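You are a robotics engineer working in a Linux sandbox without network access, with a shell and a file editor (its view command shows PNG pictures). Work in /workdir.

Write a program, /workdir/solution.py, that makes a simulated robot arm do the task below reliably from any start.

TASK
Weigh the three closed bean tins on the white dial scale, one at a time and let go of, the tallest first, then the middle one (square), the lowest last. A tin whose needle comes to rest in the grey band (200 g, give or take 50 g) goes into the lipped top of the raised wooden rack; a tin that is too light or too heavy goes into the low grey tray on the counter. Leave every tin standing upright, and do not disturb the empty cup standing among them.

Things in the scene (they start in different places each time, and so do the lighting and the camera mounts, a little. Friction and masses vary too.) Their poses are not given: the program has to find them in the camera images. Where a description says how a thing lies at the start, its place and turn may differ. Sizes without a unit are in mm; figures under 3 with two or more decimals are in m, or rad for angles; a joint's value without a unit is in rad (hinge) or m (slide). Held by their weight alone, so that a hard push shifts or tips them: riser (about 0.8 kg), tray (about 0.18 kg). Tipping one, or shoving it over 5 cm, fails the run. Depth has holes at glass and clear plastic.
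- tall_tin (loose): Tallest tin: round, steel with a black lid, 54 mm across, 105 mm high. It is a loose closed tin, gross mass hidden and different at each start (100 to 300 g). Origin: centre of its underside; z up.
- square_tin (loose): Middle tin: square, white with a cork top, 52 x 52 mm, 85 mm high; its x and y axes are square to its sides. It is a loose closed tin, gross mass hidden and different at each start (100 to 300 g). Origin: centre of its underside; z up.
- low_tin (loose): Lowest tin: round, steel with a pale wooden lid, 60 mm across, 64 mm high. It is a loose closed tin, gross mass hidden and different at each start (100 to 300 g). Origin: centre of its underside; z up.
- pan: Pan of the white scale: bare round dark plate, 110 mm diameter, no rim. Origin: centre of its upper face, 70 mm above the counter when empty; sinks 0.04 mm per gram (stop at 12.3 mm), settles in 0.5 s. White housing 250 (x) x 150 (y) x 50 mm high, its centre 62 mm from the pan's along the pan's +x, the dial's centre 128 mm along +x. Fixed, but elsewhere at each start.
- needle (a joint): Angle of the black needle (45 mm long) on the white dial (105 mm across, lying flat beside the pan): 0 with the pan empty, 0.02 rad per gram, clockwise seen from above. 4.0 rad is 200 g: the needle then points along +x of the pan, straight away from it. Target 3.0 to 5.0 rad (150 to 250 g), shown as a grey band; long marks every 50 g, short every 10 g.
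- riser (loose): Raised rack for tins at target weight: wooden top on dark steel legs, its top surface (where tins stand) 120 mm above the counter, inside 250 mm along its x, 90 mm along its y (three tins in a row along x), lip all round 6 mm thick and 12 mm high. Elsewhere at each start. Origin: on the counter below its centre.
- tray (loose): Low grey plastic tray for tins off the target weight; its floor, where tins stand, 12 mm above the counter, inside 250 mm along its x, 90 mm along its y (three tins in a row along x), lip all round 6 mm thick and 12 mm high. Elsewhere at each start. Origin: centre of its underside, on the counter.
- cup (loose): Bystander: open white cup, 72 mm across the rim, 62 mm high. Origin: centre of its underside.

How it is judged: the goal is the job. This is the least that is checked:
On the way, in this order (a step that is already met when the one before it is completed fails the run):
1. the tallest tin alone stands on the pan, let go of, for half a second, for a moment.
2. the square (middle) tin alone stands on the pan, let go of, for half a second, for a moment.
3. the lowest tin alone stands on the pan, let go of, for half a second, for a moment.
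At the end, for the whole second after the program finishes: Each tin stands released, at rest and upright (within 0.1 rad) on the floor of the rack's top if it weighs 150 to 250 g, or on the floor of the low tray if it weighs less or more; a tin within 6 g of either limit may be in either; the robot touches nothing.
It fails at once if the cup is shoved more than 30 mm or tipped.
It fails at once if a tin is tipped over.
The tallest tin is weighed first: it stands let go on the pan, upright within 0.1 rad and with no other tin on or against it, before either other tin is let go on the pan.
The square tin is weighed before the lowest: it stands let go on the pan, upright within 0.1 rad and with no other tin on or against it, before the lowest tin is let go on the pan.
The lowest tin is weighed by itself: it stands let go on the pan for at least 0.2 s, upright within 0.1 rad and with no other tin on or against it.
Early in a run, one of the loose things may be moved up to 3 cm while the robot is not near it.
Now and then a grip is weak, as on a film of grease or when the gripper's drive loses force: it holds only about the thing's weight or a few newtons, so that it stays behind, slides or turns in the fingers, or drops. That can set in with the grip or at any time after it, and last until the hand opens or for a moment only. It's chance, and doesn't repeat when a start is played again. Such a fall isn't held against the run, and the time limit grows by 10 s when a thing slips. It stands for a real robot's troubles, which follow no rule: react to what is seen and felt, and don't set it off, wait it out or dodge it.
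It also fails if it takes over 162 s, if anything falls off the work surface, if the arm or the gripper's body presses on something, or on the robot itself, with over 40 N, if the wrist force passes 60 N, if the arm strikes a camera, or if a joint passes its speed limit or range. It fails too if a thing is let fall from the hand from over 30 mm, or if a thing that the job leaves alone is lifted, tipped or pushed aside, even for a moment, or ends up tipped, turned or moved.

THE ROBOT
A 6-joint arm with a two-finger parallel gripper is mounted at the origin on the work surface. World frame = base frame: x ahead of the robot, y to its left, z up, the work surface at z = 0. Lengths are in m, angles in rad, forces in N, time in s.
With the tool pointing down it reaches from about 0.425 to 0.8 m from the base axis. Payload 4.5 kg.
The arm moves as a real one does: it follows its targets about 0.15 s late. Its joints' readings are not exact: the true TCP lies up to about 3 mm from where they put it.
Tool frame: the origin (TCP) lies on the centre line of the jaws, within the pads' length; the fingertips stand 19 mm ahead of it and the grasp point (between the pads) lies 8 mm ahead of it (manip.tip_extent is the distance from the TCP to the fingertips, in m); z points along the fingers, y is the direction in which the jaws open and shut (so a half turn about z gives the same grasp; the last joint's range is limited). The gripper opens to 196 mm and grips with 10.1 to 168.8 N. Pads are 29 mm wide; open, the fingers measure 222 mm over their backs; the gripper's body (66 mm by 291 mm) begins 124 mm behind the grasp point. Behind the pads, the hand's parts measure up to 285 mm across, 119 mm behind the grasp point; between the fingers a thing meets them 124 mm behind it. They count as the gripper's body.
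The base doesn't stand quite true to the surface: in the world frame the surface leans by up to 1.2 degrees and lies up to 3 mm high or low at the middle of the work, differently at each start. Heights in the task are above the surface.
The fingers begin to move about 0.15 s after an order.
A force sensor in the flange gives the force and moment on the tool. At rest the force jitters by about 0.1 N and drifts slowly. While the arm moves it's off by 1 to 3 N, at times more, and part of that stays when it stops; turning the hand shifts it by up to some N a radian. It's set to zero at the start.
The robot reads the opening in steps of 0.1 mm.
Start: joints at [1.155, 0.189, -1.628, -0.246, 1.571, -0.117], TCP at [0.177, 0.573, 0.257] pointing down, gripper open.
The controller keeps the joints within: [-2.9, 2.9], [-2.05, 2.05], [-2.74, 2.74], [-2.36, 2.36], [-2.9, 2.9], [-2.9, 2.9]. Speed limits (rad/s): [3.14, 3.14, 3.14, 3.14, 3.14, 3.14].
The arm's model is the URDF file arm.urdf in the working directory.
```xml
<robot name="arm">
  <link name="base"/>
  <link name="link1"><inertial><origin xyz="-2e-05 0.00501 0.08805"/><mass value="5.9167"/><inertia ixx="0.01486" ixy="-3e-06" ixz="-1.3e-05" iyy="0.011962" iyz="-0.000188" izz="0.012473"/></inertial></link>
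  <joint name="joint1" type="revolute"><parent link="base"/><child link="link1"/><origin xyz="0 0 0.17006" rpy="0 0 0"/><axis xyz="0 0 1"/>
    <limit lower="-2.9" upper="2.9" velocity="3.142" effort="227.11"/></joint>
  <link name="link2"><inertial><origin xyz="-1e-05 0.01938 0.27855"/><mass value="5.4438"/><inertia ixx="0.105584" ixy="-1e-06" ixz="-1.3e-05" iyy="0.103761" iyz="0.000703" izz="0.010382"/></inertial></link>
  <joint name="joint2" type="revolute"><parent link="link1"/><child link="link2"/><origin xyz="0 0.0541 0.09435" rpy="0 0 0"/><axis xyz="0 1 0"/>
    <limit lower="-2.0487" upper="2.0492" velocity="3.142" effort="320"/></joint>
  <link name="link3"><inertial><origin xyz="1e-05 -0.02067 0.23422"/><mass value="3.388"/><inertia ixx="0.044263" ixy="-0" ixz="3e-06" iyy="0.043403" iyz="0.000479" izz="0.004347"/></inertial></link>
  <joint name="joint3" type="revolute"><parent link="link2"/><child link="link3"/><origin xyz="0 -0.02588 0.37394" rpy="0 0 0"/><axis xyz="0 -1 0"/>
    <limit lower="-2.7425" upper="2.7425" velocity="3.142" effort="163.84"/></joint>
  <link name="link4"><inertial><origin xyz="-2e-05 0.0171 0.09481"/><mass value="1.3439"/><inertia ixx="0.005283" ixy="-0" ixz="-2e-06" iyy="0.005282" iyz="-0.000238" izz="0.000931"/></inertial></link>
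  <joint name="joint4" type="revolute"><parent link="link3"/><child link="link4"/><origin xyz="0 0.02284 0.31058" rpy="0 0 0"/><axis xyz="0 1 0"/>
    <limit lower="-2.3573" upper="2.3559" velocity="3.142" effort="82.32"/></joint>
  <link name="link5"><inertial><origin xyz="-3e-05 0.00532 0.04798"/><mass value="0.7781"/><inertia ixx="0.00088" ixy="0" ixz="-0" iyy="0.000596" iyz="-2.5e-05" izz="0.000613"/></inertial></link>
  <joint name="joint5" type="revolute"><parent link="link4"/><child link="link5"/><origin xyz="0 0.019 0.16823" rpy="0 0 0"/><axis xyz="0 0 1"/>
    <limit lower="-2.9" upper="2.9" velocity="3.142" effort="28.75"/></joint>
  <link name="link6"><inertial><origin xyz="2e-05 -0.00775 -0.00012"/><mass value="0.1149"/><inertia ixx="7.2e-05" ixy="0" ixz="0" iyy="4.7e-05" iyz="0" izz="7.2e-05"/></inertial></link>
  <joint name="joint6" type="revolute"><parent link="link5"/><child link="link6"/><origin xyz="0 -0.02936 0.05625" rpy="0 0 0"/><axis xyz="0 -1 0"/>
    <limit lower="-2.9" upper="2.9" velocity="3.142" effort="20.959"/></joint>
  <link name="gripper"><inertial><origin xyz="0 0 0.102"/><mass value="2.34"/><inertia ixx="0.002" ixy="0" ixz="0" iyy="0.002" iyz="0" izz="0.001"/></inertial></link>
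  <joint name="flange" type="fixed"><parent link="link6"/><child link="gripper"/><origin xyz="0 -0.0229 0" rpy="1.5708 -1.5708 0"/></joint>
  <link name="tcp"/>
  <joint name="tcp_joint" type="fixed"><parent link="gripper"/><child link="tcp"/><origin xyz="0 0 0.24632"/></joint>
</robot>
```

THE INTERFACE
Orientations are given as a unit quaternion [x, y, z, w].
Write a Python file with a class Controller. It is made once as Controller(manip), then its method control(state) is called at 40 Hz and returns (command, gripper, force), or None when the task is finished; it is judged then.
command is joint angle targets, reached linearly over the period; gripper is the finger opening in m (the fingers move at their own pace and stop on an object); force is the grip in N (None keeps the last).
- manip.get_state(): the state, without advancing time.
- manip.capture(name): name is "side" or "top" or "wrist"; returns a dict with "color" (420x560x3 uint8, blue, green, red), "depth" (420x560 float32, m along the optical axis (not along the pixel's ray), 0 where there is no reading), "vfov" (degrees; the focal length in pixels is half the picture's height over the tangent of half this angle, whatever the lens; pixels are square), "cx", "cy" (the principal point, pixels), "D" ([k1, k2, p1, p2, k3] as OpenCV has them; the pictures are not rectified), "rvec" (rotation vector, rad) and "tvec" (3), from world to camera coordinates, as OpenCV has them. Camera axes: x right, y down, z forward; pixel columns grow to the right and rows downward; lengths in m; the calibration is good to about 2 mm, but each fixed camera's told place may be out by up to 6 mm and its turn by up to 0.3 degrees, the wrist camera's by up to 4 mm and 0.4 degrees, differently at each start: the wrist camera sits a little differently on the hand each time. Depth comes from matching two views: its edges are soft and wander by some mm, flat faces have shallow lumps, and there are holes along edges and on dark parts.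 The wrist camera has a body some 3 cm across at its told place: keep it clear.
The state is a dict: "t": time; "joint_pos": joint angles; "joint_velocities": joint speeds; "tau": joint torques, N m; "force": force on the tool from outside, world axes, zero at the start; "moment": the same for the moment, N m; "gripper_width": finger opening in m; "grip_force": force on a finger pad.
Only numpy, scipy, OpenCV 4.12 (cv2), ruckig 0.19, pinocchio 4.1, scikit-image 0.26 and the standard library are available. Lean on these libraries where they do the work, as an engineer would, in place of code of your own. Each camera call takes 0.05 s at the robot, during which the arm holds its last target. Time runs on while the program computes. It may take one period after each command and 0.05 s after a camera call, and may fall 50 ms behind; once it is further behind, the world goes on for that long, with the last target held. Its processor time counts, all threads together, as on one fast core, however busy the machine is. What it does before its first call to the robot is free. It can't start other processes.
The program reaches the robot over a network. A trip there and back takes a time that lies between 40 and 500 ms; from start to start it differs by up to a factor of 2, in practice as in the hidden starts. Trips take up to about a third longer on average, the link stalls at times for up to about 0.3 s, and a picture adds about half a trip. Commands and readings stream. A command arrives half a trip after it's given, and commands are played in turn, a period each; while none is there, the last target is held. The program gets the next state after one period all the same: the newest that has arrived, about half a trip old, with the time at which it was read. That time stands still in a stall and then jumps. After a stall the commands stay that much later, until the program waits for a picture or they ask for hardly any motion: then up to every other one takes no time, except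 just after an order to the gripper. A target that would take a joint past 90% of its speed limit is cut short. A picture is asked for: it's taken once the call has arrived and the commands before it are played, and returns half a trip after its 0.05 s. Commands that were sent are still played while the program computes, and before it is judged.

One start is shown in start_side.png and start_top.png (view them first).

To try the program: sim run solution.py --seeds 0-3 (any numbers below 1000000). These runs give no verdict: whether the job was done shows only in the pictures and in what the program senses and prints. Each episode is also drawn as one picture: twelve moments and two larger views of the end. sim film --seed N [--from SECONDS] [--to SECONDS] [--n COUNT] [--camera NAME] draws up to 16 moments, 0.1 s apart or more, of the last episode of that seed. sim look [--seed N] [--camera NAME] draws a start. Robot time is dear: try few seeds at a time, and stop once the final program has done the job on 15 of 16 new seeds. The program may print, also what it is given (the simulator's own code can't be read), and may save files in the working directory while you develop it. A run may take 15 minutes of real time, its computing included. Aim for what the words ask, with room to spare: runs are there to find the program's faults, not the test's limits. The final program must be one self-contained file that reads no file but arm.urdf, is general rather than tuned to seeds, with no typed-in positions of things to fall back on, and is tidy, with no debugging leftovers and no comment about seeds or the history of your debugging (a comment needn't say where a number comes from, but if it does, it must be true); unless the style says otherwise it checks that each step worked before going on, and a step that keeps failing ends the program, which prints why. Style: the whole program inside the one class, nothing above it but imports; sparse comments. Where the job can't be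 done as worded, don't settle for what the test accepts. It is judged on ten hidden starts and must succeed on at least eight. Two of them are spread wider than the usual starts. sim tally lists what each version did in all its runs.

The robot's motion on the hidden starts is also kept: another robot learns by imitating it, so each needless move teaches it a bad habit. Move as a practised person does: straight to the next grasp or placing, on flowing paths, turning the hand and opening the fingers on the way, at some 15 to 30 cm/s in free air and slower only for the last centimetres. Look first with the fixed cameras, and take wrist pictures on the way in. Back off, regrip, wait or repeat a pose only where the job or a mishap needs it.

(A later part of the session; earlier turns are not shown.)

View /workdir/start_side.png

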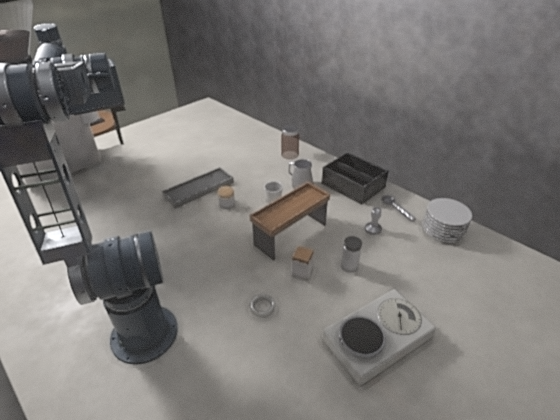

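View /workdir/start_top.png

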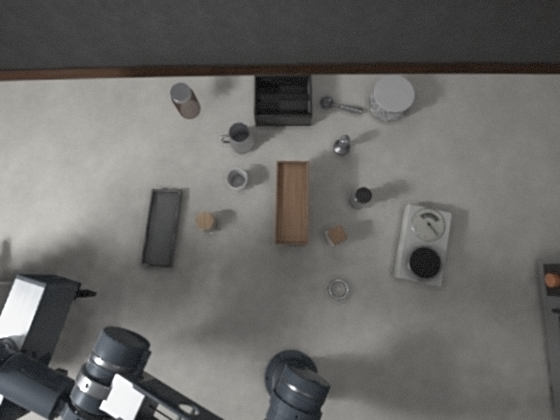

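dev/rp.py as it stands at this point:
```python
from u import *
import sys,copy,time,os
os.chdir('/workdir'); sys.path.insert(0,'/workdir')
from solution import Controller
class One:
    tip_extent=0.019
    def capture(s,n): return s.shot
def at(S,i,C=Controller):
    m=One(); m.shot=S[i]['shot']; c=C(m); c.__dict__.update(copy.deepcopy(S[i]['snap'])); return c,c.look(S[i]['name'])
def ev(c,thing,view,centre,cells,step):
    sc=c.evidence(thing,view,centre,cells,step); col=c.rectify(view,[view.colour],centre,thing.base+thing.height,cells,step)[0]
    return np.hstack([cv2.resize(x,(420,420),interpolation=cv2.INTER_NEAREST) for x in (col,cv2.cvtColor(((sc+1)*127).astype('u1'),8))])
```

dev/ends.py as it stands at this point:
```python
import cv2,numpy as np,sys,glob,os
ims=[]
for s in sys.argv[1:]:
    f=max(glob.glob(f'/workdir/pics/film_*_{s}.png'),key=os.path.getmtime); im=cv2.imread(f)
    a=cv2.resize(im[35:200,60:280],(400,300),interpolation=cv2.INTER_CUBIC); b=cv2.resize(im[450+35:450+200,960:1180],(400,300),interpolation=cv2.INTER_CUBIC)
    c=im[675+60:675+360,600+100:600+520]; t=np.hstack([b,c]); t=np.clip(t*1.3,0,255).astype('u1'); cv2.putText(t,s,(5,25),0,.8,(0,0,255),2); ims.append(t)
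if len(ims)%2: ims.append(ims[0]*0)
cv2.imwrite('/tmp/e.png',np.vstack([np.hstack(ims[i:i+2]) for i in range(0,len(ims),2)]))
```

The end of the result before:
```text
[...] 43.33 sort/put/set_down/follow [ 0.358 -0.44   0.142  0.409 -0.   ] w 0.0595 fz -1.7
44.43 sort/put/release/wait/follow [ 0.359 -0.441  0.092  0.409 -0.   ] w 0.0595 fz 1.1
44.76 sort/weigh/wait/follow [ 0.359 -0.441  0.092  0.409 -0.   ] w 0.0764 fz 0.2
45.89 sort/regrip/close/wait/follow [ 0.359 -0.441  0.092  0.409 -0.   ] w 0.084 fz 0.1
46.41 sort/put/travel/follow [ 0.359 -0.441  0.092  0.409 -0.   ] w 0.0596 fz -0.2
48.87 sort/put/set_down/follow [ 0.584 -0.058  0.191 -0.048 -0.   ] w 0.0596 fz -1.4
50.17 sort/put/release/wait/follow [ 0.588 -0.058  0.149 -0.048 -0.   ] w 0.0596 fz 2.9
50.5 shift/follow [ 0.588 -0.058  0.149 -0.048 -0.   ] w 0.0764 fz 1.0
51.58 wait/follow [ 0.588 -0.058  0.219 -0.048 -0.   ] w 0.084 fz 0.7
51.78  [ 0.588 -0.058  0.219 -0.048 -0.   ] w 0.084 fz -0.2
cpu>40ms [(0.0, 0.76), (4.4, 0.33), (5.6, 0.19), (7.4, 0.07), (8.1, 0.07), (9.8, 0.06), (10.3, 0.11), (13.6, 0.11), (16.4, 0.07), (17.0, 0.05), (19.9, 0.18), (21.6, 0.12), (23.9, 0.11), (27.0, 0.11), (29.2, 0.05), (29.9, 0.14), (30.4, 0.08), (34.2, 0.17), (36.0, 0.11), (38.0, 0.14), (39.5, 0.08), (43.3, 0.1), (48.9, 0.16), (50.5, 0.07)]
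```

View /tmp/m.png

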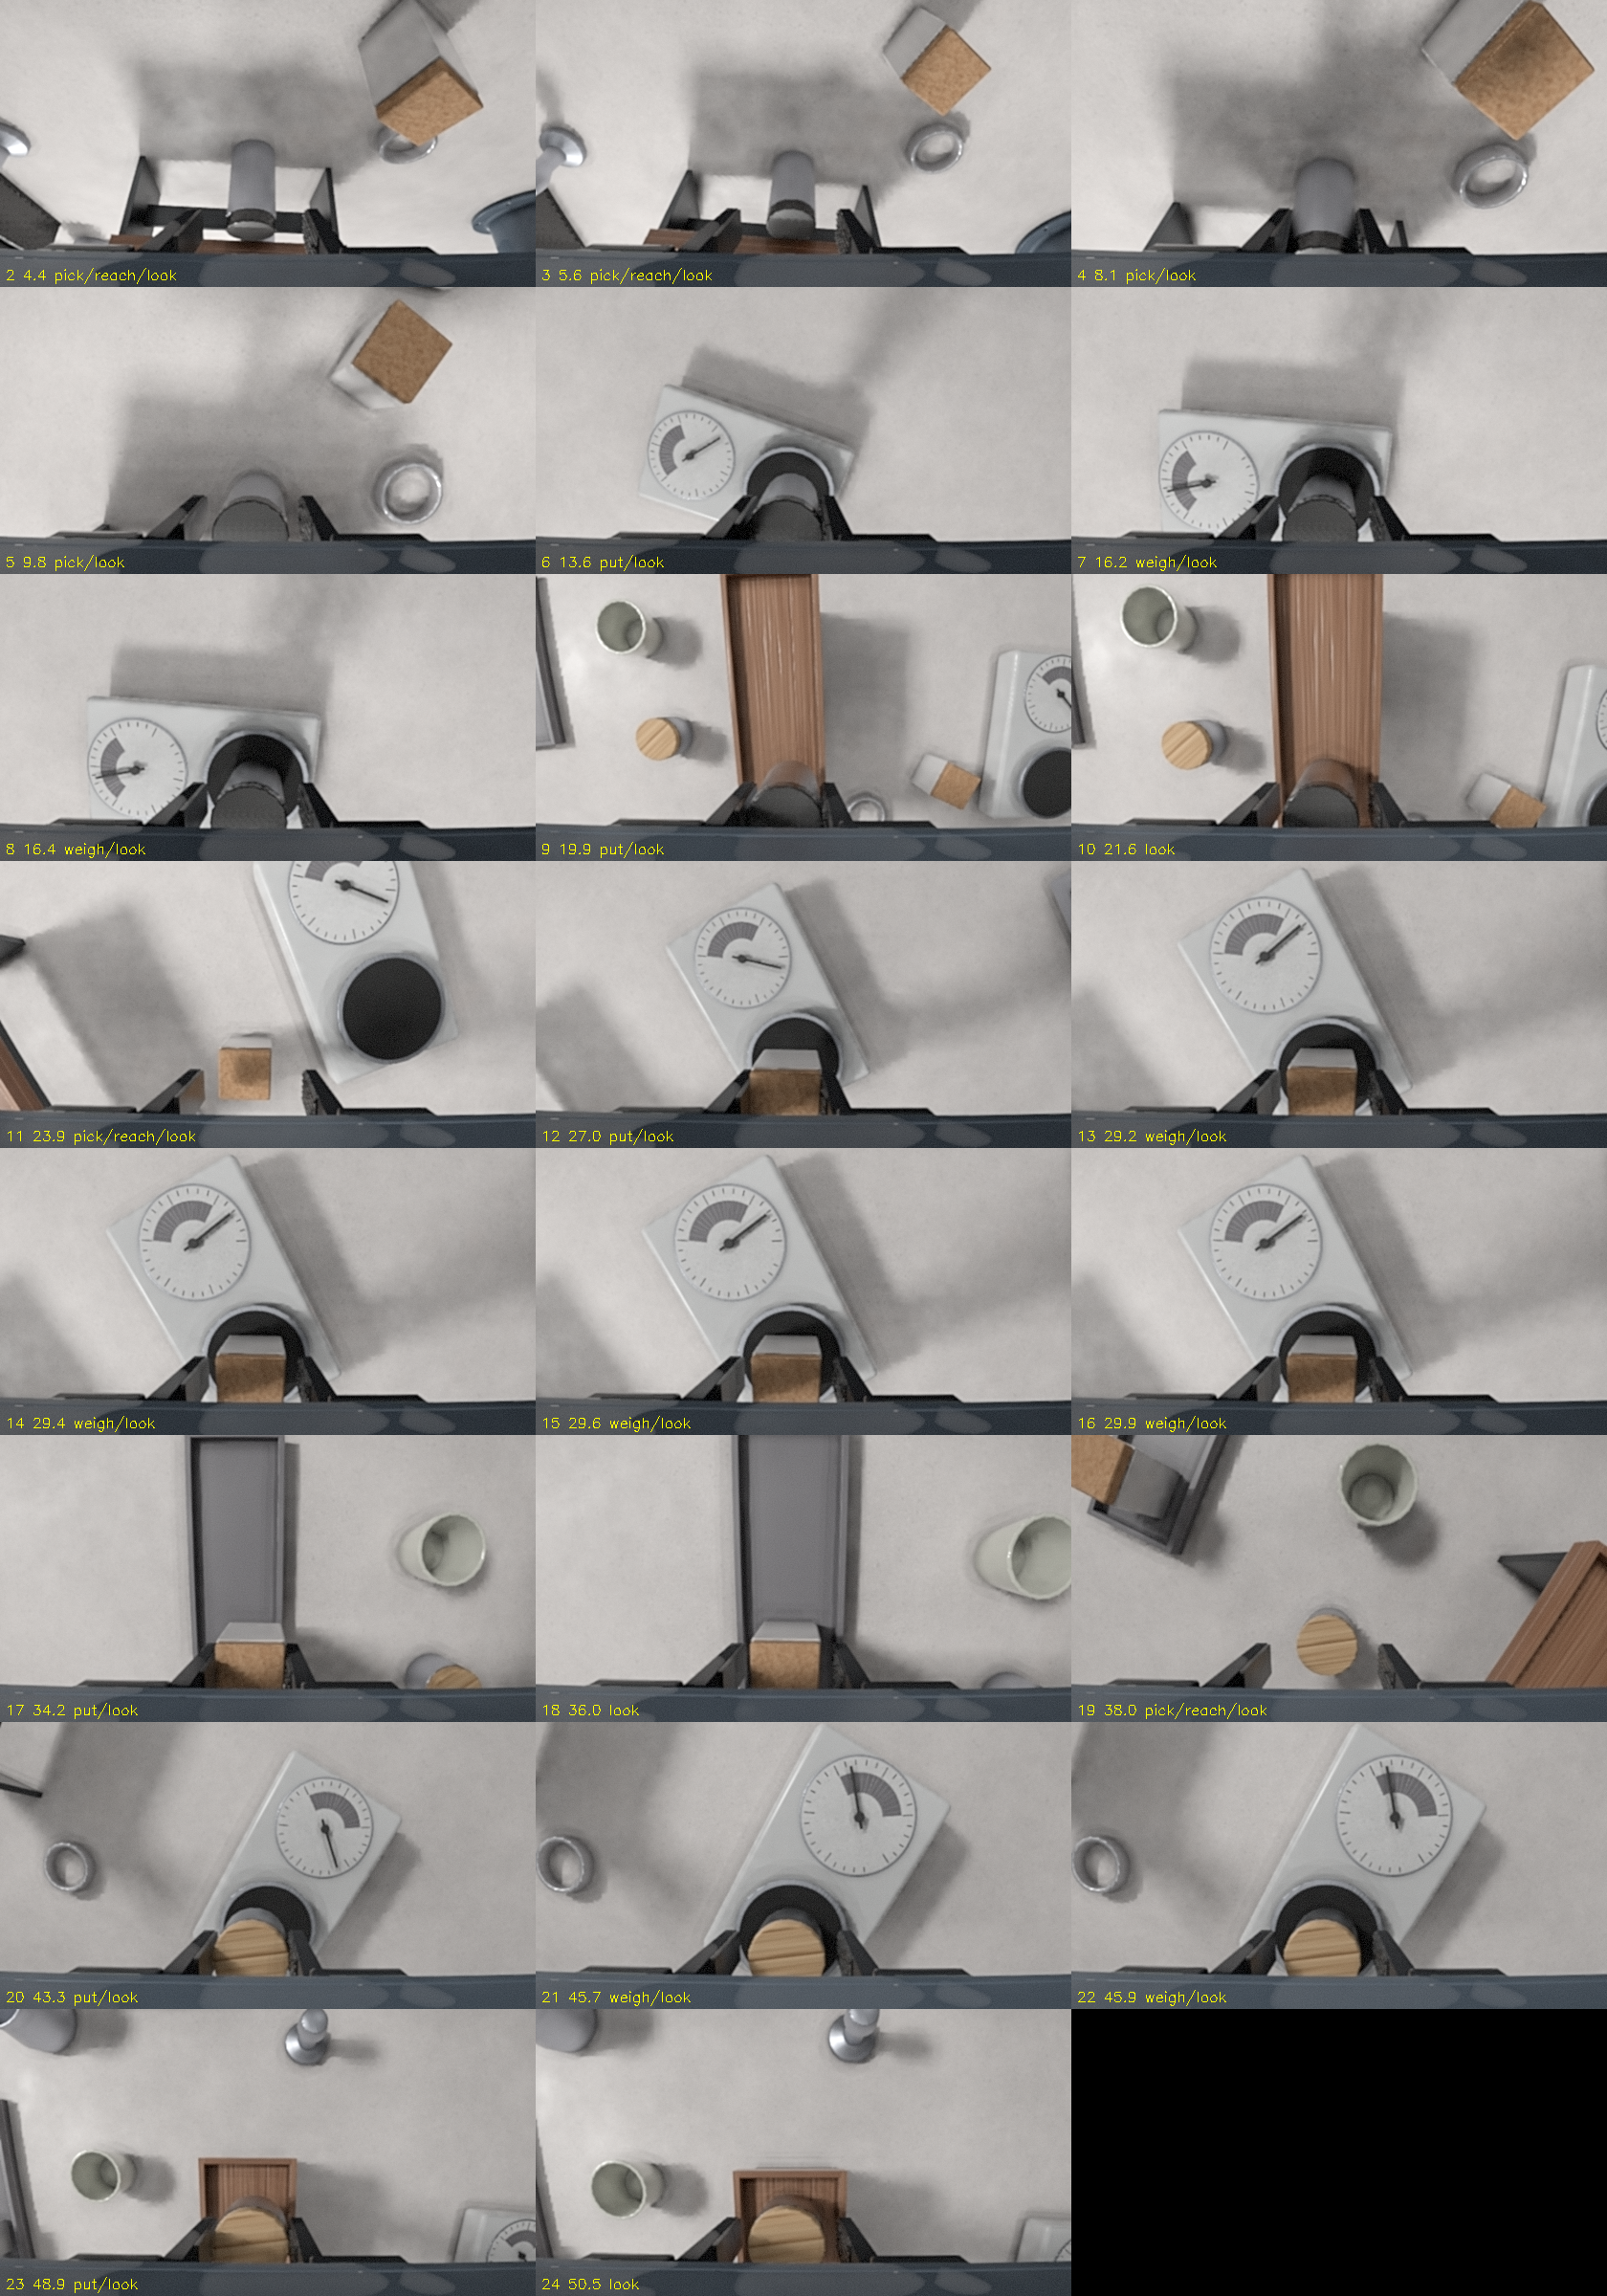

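```bash
cd /workdir/dev && cat > t3.py <<'EOF'
from rp import *
sys.path.insert(0,'/workdir/dev')
from old_sol import Controller as Old
import glob,re
rows=[];D=[]
for f in sorted(glob.glob('/workdir/logs/s*.pkl')):
    seed=int(re.search(r's(\d+)\.pkl',f).group(1)); S,T,E=log(seed)
    for i,s in enumerate(S):
        if s['name']!='wrist' or i<2 or s['snap'].get('held') or 'recover' in s['stack'] or 'reach' in s['stack']: continue
        L=[e for e in E if e[1]=='locate' and abs(e[0]-s['t'])<1e-6 and e[2] in Old.TINS]
        if not L: continue
        try: c,v=at(S,i)
        except Exception as e: continue
        o=Old(c.manip); t0=c.things[L[0][2]]; t0.lying=False
        if 'weigh' in s['stack']: t0.base=.07-4e-5*min(300,c.read_dial(v))
        r=[]
        for C in (o,c):
            t=copy.deepcopy(t0); ok=C.locate(t,v,.015); r.append(np.r_[(t.xy-t0.xy)@c.heading(c.pose[3]),(t.xy-t0.xy)@c.heading(c.pose[3]+np.pi/2)]*1000)
        D.append(np.r_[r[0],r[1]])
        if max(map(np.linalg.norm,r))>5:
            print(seed,i,t0.name,s['stack'][1:],r[0].round(1),r[1].round(1))
            if seed==109: rows.append(np.hstack([ev(o,t0,v,t0.xy,50,.001),ev(c,t0,v,t0.xy,50,.001)]))
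D=np.array(D); print(len(D),D.mean(0),D.std(0))
if rows: cv2.imwrite('/tmp/m.png',np.vstack(rows))
EOF
OMP_NUM_THREADS=1 OPENBLAS_NUM_THREADS=1 python3 t3.py
```

View /tmp/m.png

```text
1 2 tall ['pick', 'look'] [ -0.7 -14.2] [ -0.7 -14.2]
Traceback (most recent call last):
  File "/workdir/dev/t3.py", line 15, in <module>
    if 'weigh' in s['stack']: t0.base=.07-4e-5*min(300,c.read_dial(v))
                                                       ~~~~~~~~~~~^^^
  File "/workdir/solution.py", line 960, in read_dial
    centre = self.pan.xy + 0.128 * self.heading(self.pan.yaw)
             ~~~~~~~~~~~~^~~~~~~~~~~~~~~~~~~~~~~~~~~~~~~~~~~~
TypeError: unsupported operand type(s) for +: 'NoneType' and 'float'
```

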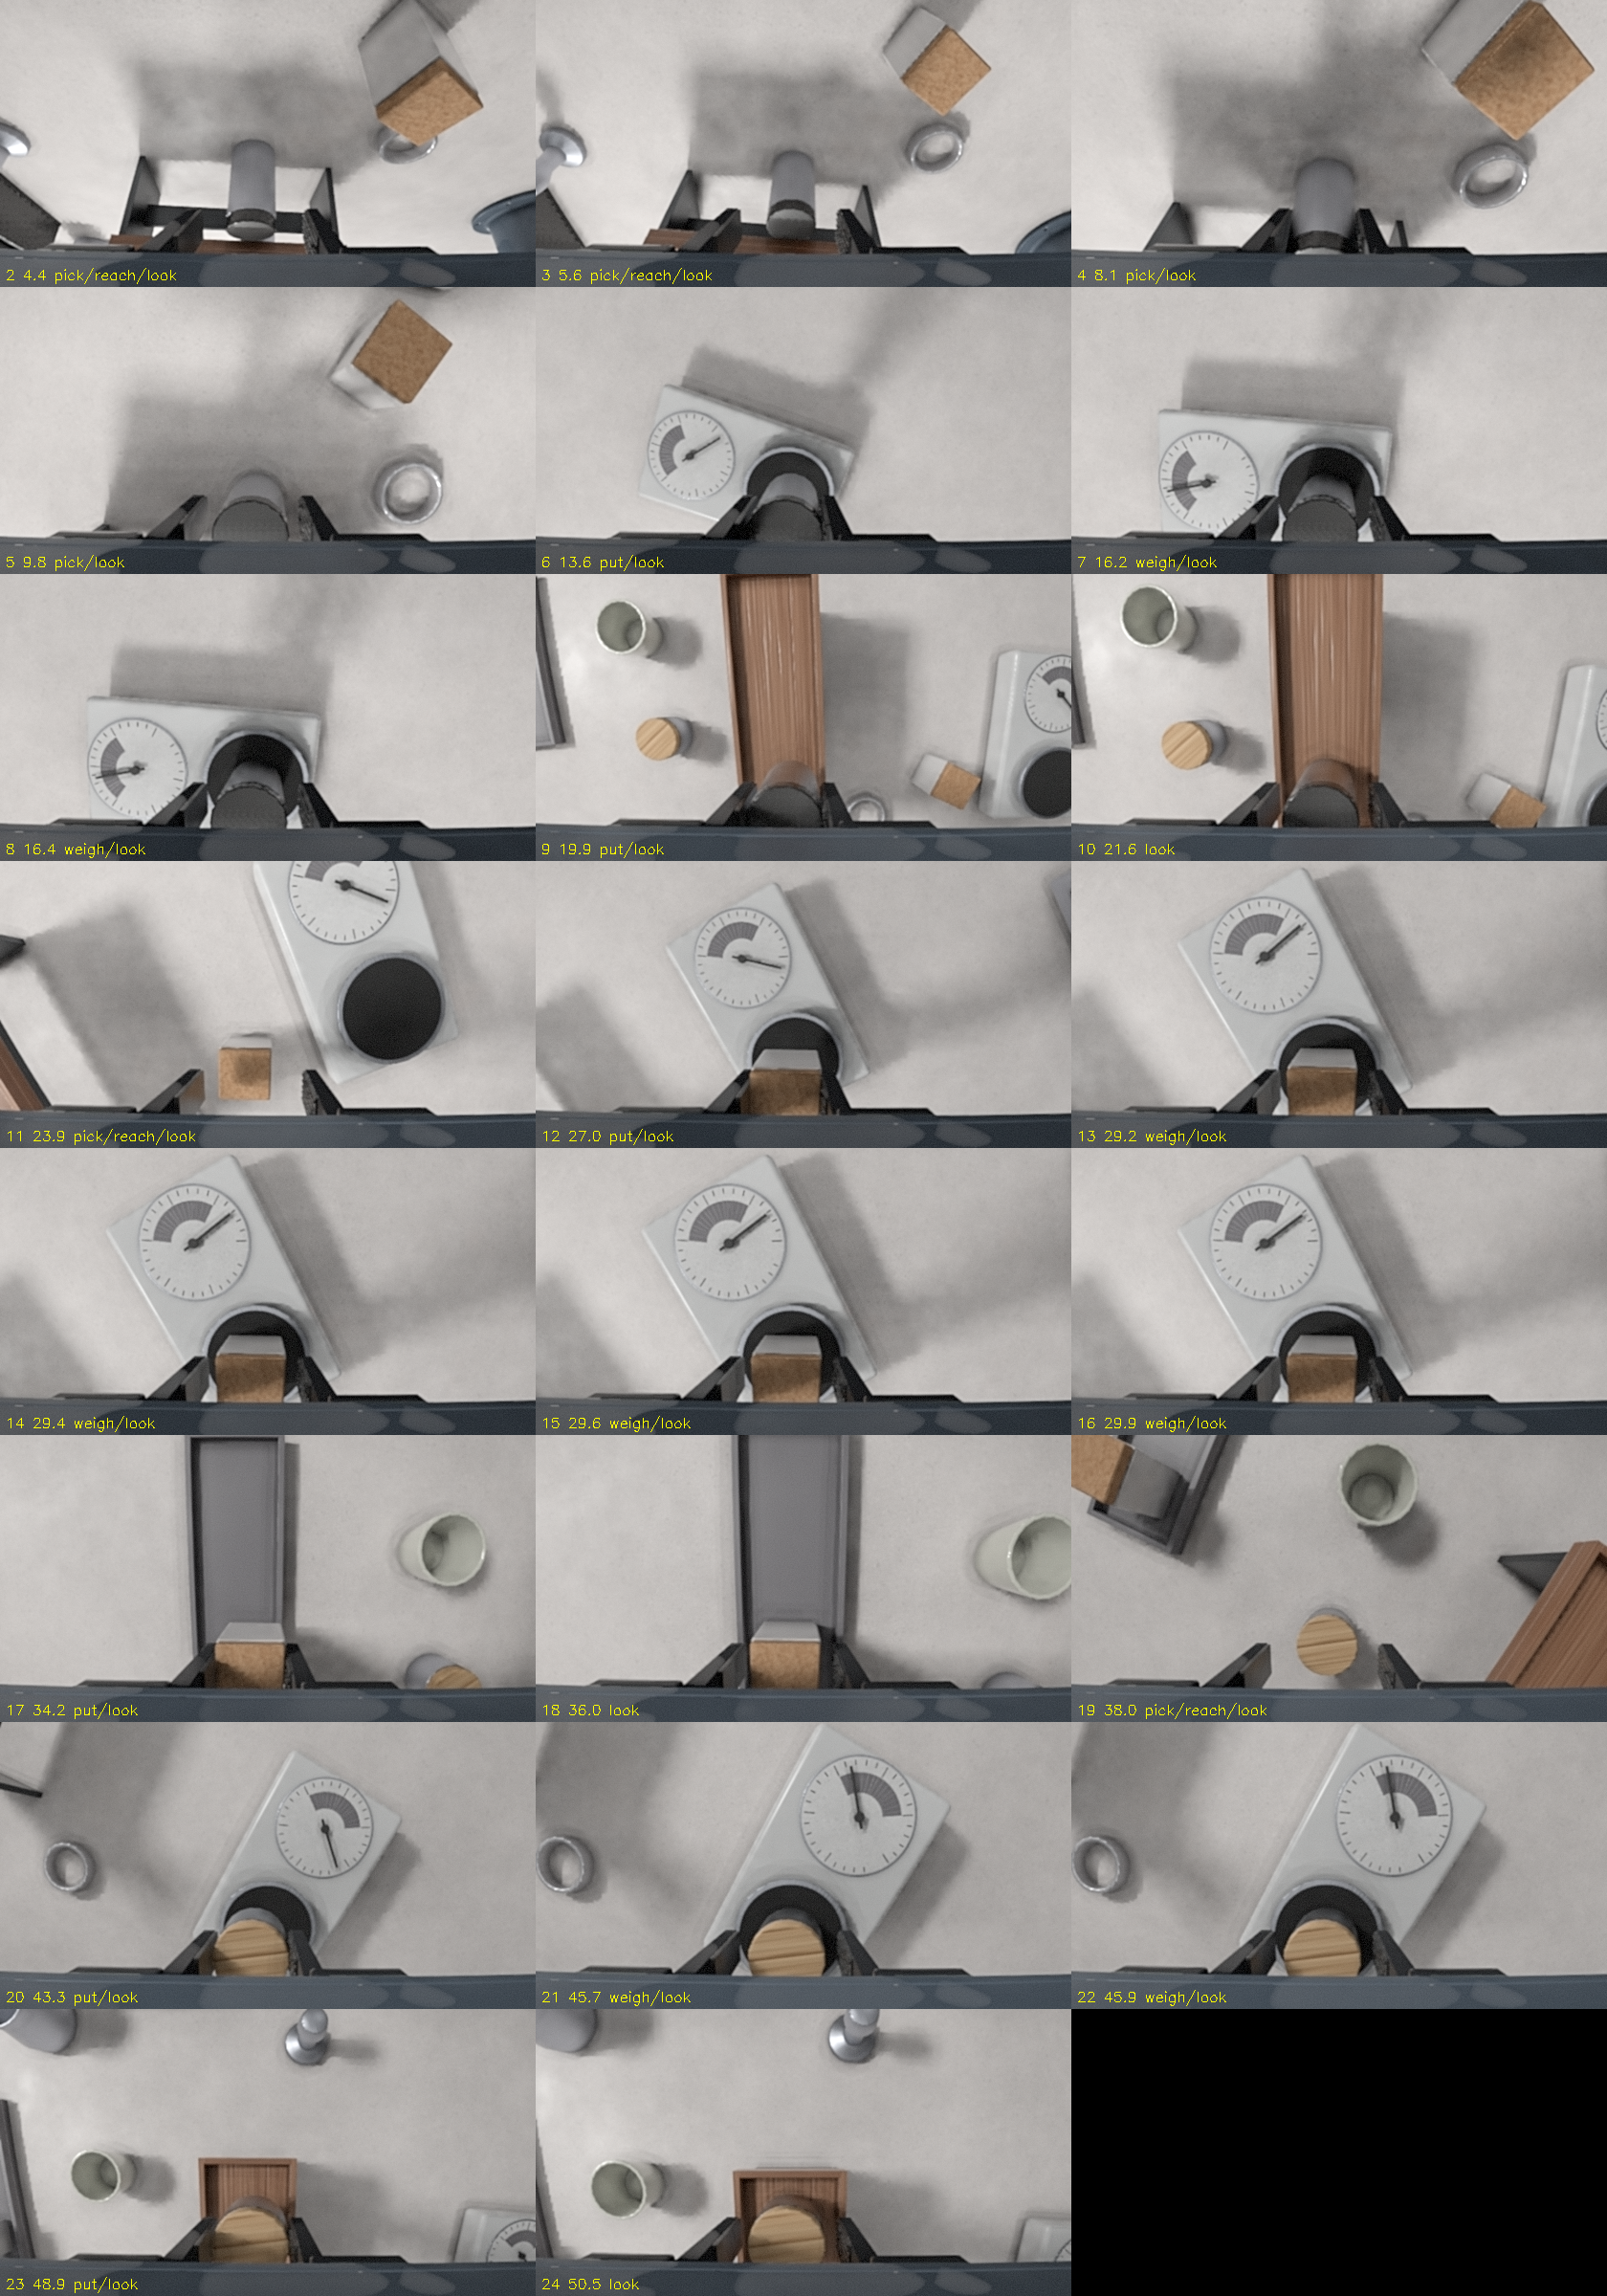

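```bash
cd /workdir/dev && sed -i "s/        if 'weigh' in s\['stack'\]: t0/        c.pan=c.things['pan']\n        if 'weigh' in s['stack']: t0/" t3.py && OMP_NUM_THREADS=1 OPENBLAS_NUM_THREADS=1 python3 t3.py
```

```text
1 2 tall ['pick', 'look'] [ -0.7 -14.2] [ -0.7 -14.2]
1 10 square ['pick', 'look'] [ 9.9 -3.8] [ 9.9 -3.8]
1 17 low ['pick', 'look'] [14.2 -0.6] [14.2 -0.6]
1 23 low ['look'] [ 5.9 -1.5] [ 5.9 -1.5]
10 17 square ['weigh', 'look'] [ 7.3 -1.4] [ 7.3 -1.4]
109 8 tall ['weigh', 'look'] [ 9.  -0.8] [ 9.  -0.8]
109 24 low ['look'] [10.   0.5] [10.   0.5]
12 10 tall ['look'] [ 3.5 -4.7] [ 3.5 -4.7]
12 26 low ['look'] [8.  0.6] [8.  0.6]
14 20 low ['look'] [ 9.  -0.6] [ 9.  -0.6]
2 16 low ['pick', 'look'] [16.1 -1.4] [16.1 -1.4]
2 21 low ['look'] [ 8.1 -0.3] [ 8.1 -0.3]
25 22 low ['look'] [10.   0.3] [10.   0.3]
3 12 square ['weigh', 'look'] [2.5 4.4] [2.5 4.4]
33 20 low ['look'] [10.   0.6] [10.   0.6]
35 23 low ['look'] [9.1 0.1] [9.1 0.1]
46 7 tall ['look'] [ 4.9 -2.1] [ 4.9 -2.1]
46 20 low ['look'] [9.  0.8] [9.  0.8]
5 2 tall ['pick', 'look'] [ 4.6 -3.8] [ 4.6 -3.8]
5 5 tall ['weigh', 'look'] [ 9.7 -1.8] [ 9.7 -1.8]
5 14 low ['pick', 'look'] [18.9 -3.3] [18.9 -3.3]
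5 20 low ['look'] [ 9.  -0.5] [ 9.  -0.5]
7 6 tall ['weigh', 'look'] [ -1.6 -11.3] [ -1.6 -11.3]
7 18 square ['weigh', 'look'] [4.8 4. ] [4.8 4. ]
100 [ 2.5812 -0.1824  2.5812 -0.1824] [3.9456 2.561  3.9456 2.561 ]
```

```bash
cd /workdir && md5sum solution.py && sim run solution.py --seeds 112-115 && python3 dev/ends.py 112 113 114 115
```

View /tmp/e.png

```text
c93ae1c0eb5b7e99fdea2ed1d8849ef8  solution.py
seed 112: ran (48.11 s, 0.2 s of it while the program computed)
  peaks (forces smoothed over 0.04 s; joint_speed as a share of its limit): {'wrist_N': 15.12, 'joint_speed': 0.31}
  printed:
    tall tin: 241.6 g, in the rack
    square tin: 205.5 g, in the rack
    low tin: 240.8 g, in the rack
    all three tins weighed and sorted
seed 113: ran (47.19 s, 0.19 s of it while the program computed)
  peaks (forces smoothed over 0.04 s; joint_speed as a share of its limit): {'wrist_N': 15.28, 'joint_speed': 0.26}
  printed:
    tall tin: 256.6 g, in the tray
    square tin: 210.4 g, in the rack
    low tin: 218.2 g, in the rack
    all three tins weighed and sorted
seed 114: ran (42.15 s, 0.22 s of it while the program computed)
  peaks (forces smoothed over 0.04 s; joint_speed as a share of its limit): {'wrist_N': 25.95, 'joint_speed': 0.53}
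  printed:
    tall tin: 122.6 g, in the tray
    square tin: 198.6 g, in the rack
    low tin: 183.8 g, in the rack
    all three tins weighed and sorted
seed 115: ran (45.44 s, 0.28 s of it while the program computed)
  peaks (forces smoothed over 0.04 s; joint_speed as a share of its limit): {'wrist_N': 8.94, 'joint_speed': 0.27}
  printed:
    tall tin: 236.5 g, in the rack
    square tin: 181.5 g, in the rack
    low tin: 153.2 g, in the rack
    all three tins weighed and sorted
seed 112 drawn, picture: /workdir/pics/film_55_112.png
seed 113 drawn, picture: /workdir/pics/film_55_113.png
seed 114 drawn, picture: /workdir/pics/film_55_114.png
seed 115 drawn, picture: /workdir/pics/film_55_115.png
4 run
```

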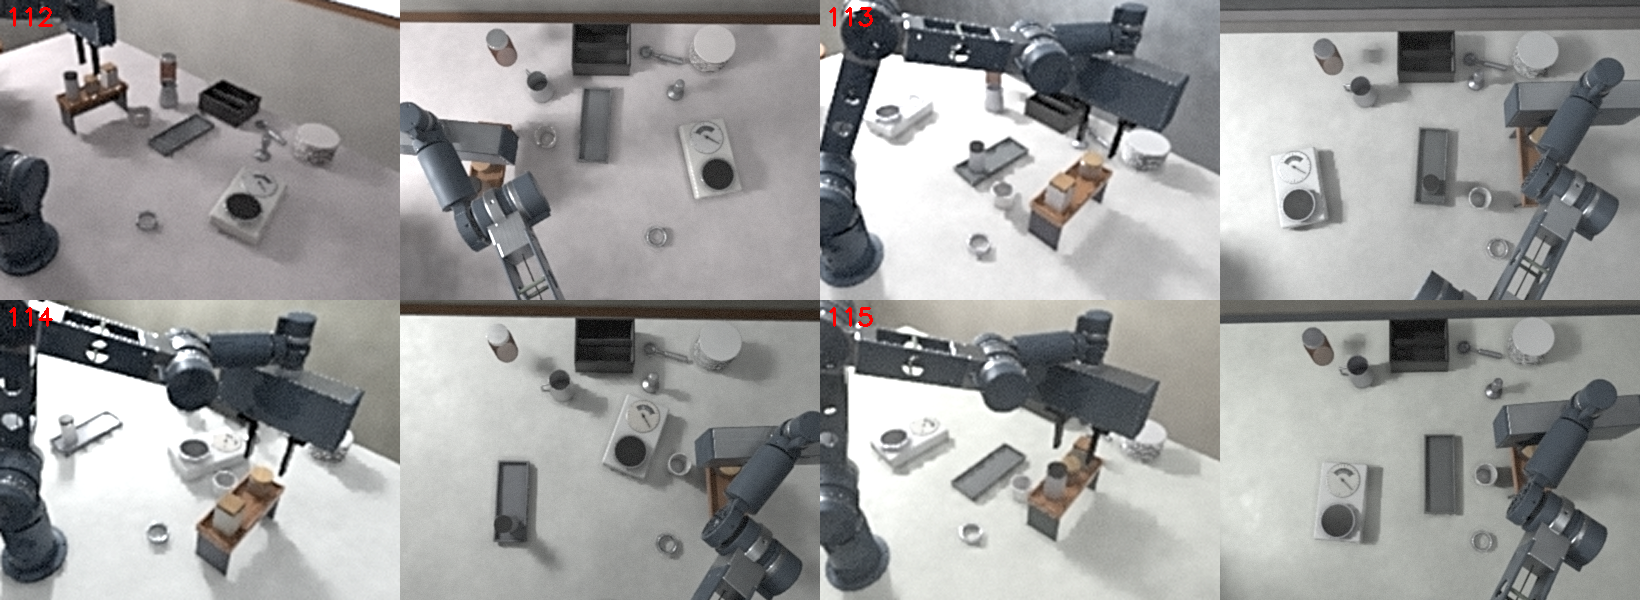

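```bash
cd /workdir && sim run solution.py --seeds 116-119 && python3 dev/ends.py 116 117 118 119
```

View /tmp/e.png

```text
seed 116: ran (49.98 s, 0.24 s of it while the program computed)
  peaks (forces smoothed over 0.04 s; joint_speed as a share of its limit): {'wrist_N': 13.2, 'joint_speed': 0.26}
  printed:
    tall tin: 102.6 g, in the tray
    square tin: 279.7 g, in the tray
    low tin: 184.6 g, in the rack
    all three tins weighed and sorted
seed 117: ran (44.54 s, 0.25 s of it while the program computed)
  peaks (forces smoothed over 0.04 s; joint_speed as a share of its limit): {'wrist_N': 9.36, 'joint_speed': 0.22}
  printed:
    tall tin: 263.6 g, in the tray
    square tin: 234.3 g, in the rack
    low tin: 157.5 g, in the rack
    all three tins weighed and sorted
seed 118: ran (47.46 s, 0.19 s of it while the program computed)
  peaks (forces smoothed over 0.04 s; joint_speed as a share of its limit): {'wrist_N': 11.82, 'joint_speed': 0.25}
  printed:
    tall tin: 174.2 g, in the rack
    square tin: the grip went weak
    square tin: 103.0 g, in the tray
    low tin: 153.2 g, in the rack
    all three tins weighed and sorted
seed 119: ran (47.39 s, 0.29 s of it while the program computed)
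  peaks (forces smoothed over 0.04 s; joint_speed as a share of its limit): {'wrist_N': 14.65, 'joint_speed': 0.35}
  printed:
    tall tin: 196.3 g, in the rack
    square tin: the grip went weak
    square tin: the grip went weak
    square tin: 128.7 g, in the tray
    low tin: 251.3 g, in the tray
    all three tins weighed and sorted
seed 116 drawn, picture: /workdir/pics/film_59_116.png
seed 117 drawn, picture: /workdir/pics/film_59_117.png
seed 118 drawn, picture: /workdir/pics/film_59_118.png
seed 119 drawn, picture: /workdir/pics/film_59_119.png
4 run
```

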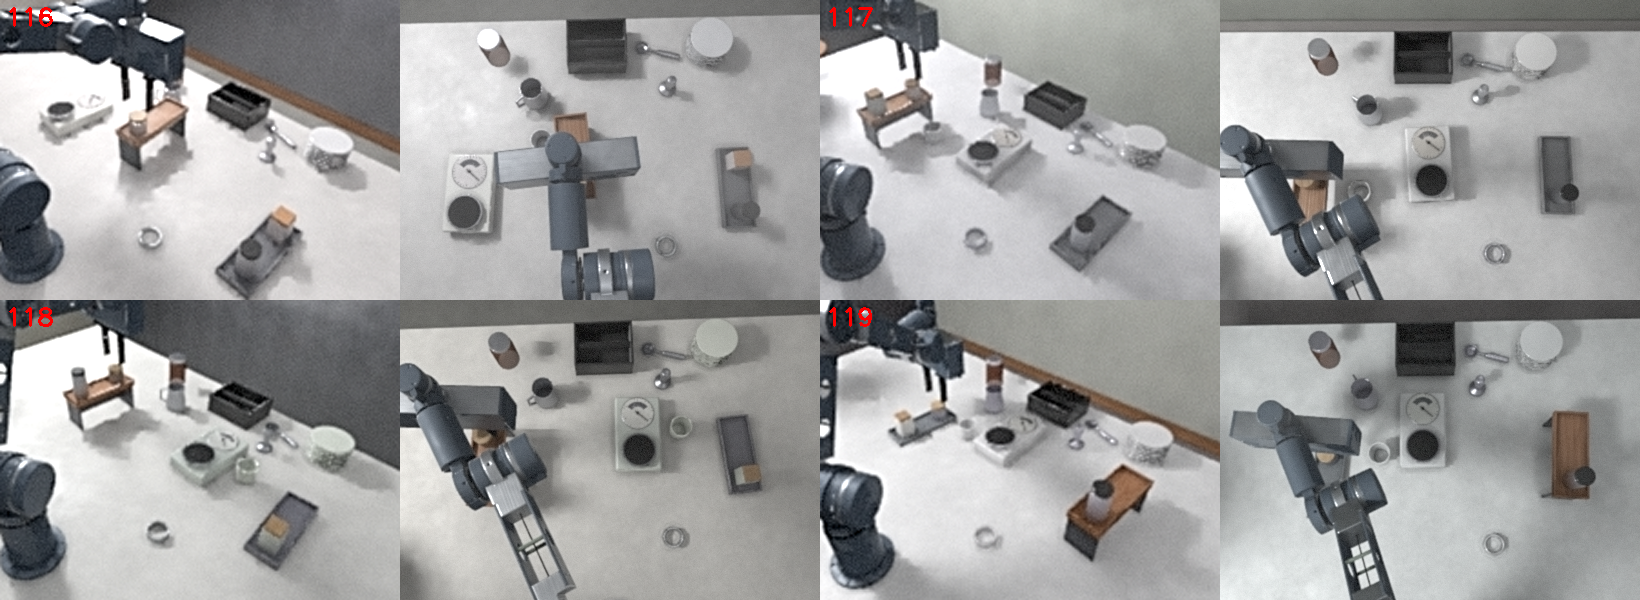

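```bash
cd /workdir && sim run solution.py --seeds 120-123 && python3 dev/ends.py 120 121 122 123
```

View /tmp/e.png

```text
seed 120: ran (45.33 s, 0.28 s of it while the program computed)
  peaks (forces smoothed over 0.04 s; joint_speed as a share of its limit): {'wrist_N': 11.71, 'joint_speed': 0.32}
  printed:
    tall tin: 275.0 g, in the tray
    square tin: 268.3 g, in the tray
    low tin: 232.6 g, in the rack
    all three tins weighed and sorted
seed 121: ran (44.28 s, 0.18 s of it while the program computed)
  peaks (forces smoothed over 0.04 s; joint_speed as a share of its limit): {'wrist_N': 15.11, 'joint_speed': 0.51}
  printed:
    tall tin: 248.7 g, in the rack
    square tin: 128.7 g, in the tray
    low tin: 247.3 g, in the rack
    all three tins weighed and sorted
seed 122: ran (55.42 s, 0.47 s of it while the program computed)
  peaks (forces smoothed over 0.04 s; joint_speed as a share of its limit): {'wrist_N': 9.87, 'joint_speed': 0.29}
  printed:
    tall tin: the grip went weak
    tall tin: 187.6 g, in the rack
    square tin: 131.3 g, in the tray
    low tin: 260.9 g, in the tray
    all three tins weighed and sorted
seed 123: ran (40.33 s, 0.25 s of it while the program computed)
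  peaks (forces smoothed over 0.04 s; joint_speed as a share of its limit): {'wrist_N': 16.91, 'joint_speed': 0.24}
  printed:
    tall tin: 135.3 g, in the tray
    square tin: 161.0 g, in the rack
    low tin: 103.9 g, in the tray
    all three tins weighed and sorted
seed 120 drawn, picture: /workdir/pics/film_63_120.png
seed 121 drawn, picture: /workdir/pics/film_63_121.png
seed 122 drawn, picture: /workdir/pics/film_63_122.png
seed 123 drawn, picture: /workdir/pics/film_63_123.png
4 run
```

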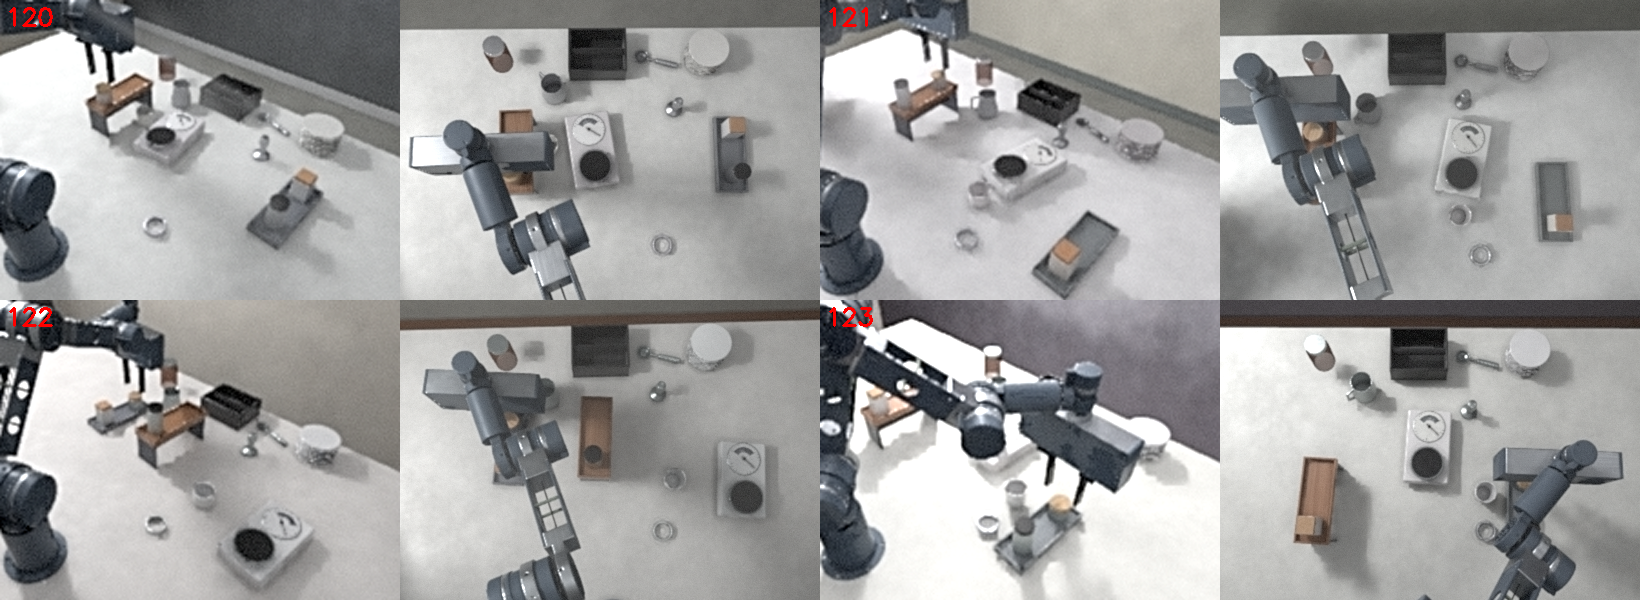

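```bash
cd /workdir && sim run solution.py --seeds 124-127 && python3 dev/ends.py 124 125 126 127; sim tally | tail -5
```

View /tmp/e.png

```text
seed 124: ran (41.73 s, 0.23 s of it while the program computed)
  peaks (forces smoothed over 0.04 s; joint_speed as a share of its limit): {'wrist_N': 22.25, 'joint_speed': 0.46}
  printed:
    tall tin: 227.5 g, in the rack
    square tin: 143.9 g, in the tray
    low tin: 135.8 g, in the tray
    all three tins weighed and sorted
seed 125: ran (44.36 s, 0.36 s of it while the program computed)
  peaks (forces smoothed over 0.04 s; joint_speed as a share of its limit): {'wrist_N': 11.49, 'joint_speed': 0.24}
  printed:
    tall tin: 163.6 g, in the rack
    square tin: 121.4 g, in the tray
    low tin: the grip went weak
    low tin: 231.8 g, in the rack
    all three tins weighed and sorted
seed 126: ran (45.53 s, 0.41 s of it while the program computed)
  peaks (forces smoothed over 0.04 s; joint_speed as a share of its limit): {'wrist_N': 9.25, 'joint_speed': 0.24}
  printed:
    tall tin: 135.3 g, in the tray
    square tin: 250.0 g, in the tray
    low tin: 222.5 g, in the rack
    all three tins weighed and sorted
seed 127: ran (49.87 s, 0.48 s of it while the program computed)
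  peaks (forces smoothed over 0.04 s; joint_speed as a share of its limit): {'wrist_N': 13.77, 'joint_speed': 0.35}
  printed:
    tall tin: 268.7 g, in the tray
    square tin: 176.7 g, in the rack
    low tin: the grip went weak
    low tin: 219.9 g, in the rack
    all three tins weighed and sorted
seed 124 drawn, picture: /workdir/pics/film_67_124.png
seed 125 drawn, picture: /workdir/pics/film_67_125.png
seed 126 drawn, picture: /workdir/pics/film_67_126.png
seed 127 drawn, picture: /workdir/pics/film_67_127.png
4 run
version 8, dbg.py: 4 runs, on seeds 12,14,16,46; peak wrist force 23 N, highest fall 0 mm, largest shift of a thing to be left alone 0 mm
version 9, solution.py: 12 runs, on seeds 100-111; peak wrist force 17 N, highest fall 0 mm, largest shift of a thing to be left alone 0 mm
version 10, dbg.py: 1 runs, on seeds 109; peak wrist force 2 N, highest fall 0 mm, largest shift of a thing to be left alone 0 mm
version 11, dbg.py: 1 runs, on seeds 109; peak wrist force 9 N, highest fall 0 mm, largest shift of a thing to be left alone 0 mm
version 12, solution.py as it stands: 16 runs, on seeds 112-127; peak wrist force 26 N, highest fall 0 mm, largest shift of a thing to be left alone 0 mm
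```

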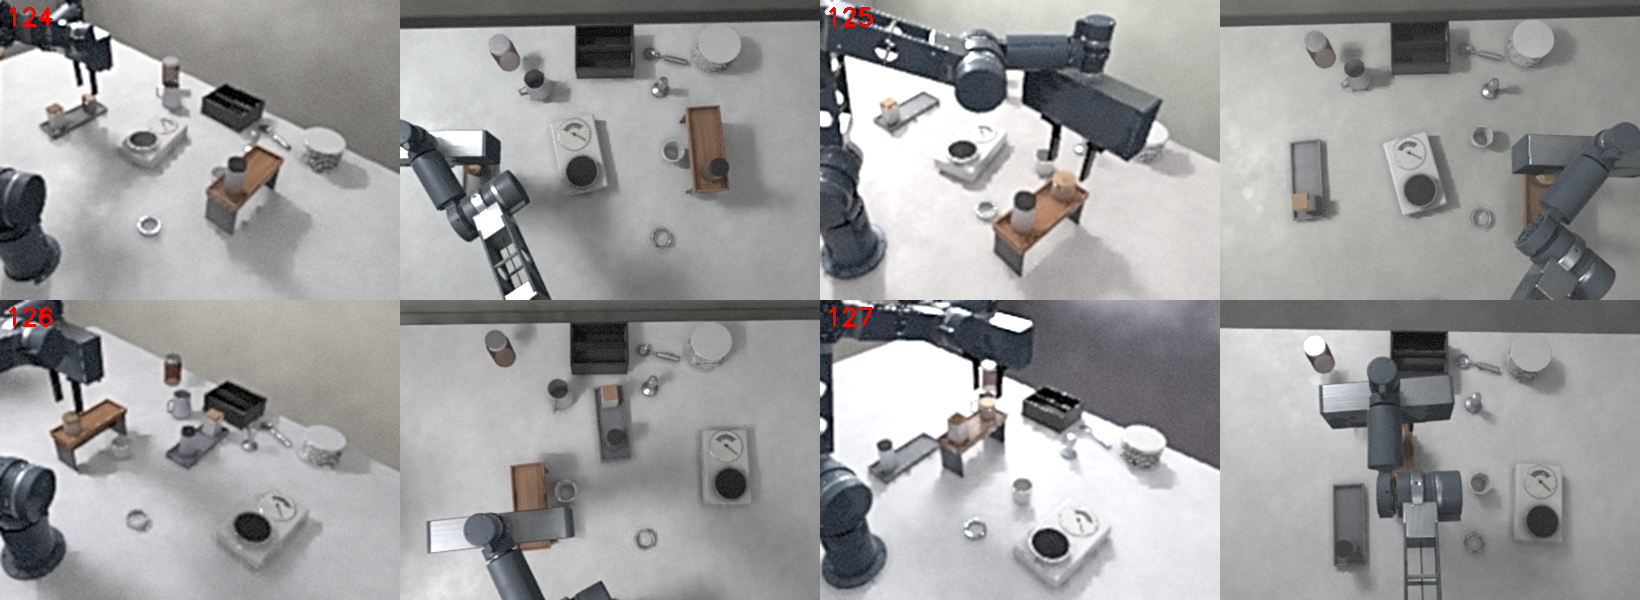

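```bash
cd /workdir && md5sum solution.py && grep -n '#' solution.py; grep -n -i 'seed\|debug\|open(\|pickle\|imwrite' solution.py; awk 'length>120' solution.py | wc -l; mv dbg.py grab.py data logs dev/ 2>/dev/null; rm -rf __pycache__; ls
```

```text
c93ae1c0eb5b7e99fdea2ed1d8849ef8  solution.py
38:    # length, width, height of the top, depth of the coloured part below the top, round, colour
48:    # how far below and above its top a depth reading still counts as part of a thing
80:    # ---- the job
91:        # Wrist pictures taken for earlier tins counted this one as clutter.
96:                # A tin that was picked up lying is stood up on the pan, where the hand has room to lean.
214:    # ---- the hand
277:            # The pan gives by 4 to 12 mm under a tin, so no search for contact is needed.
291:    # ---- planning
423:        # The wrist cannot lay the hand quite level; a tin left a little tilted settles on its base.
489:    # ---- motion
527:        # A tin is lifted clear of its place before it moves off sideways.
544:        # The next move takes over just before this one has come to rest.
585:    # ---- kinematics
634:    # ---- pictures
702:            # Heights count from the counter under the hand, as the hand's own camera sees it.
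744:    # ---- finding things
764:        # Depth edges wander, so close to them the colour decides.
768:            # A lid seen at a slant may glare, so well inside its edges the depth decides.
827:            # Seen at a slant, a tin's side places it better than its lid.
925:    # ---- the tin in the hand, and the dial
0
arm.urdf
dev
pics
solution.py
start_side.png
start_top.png
```

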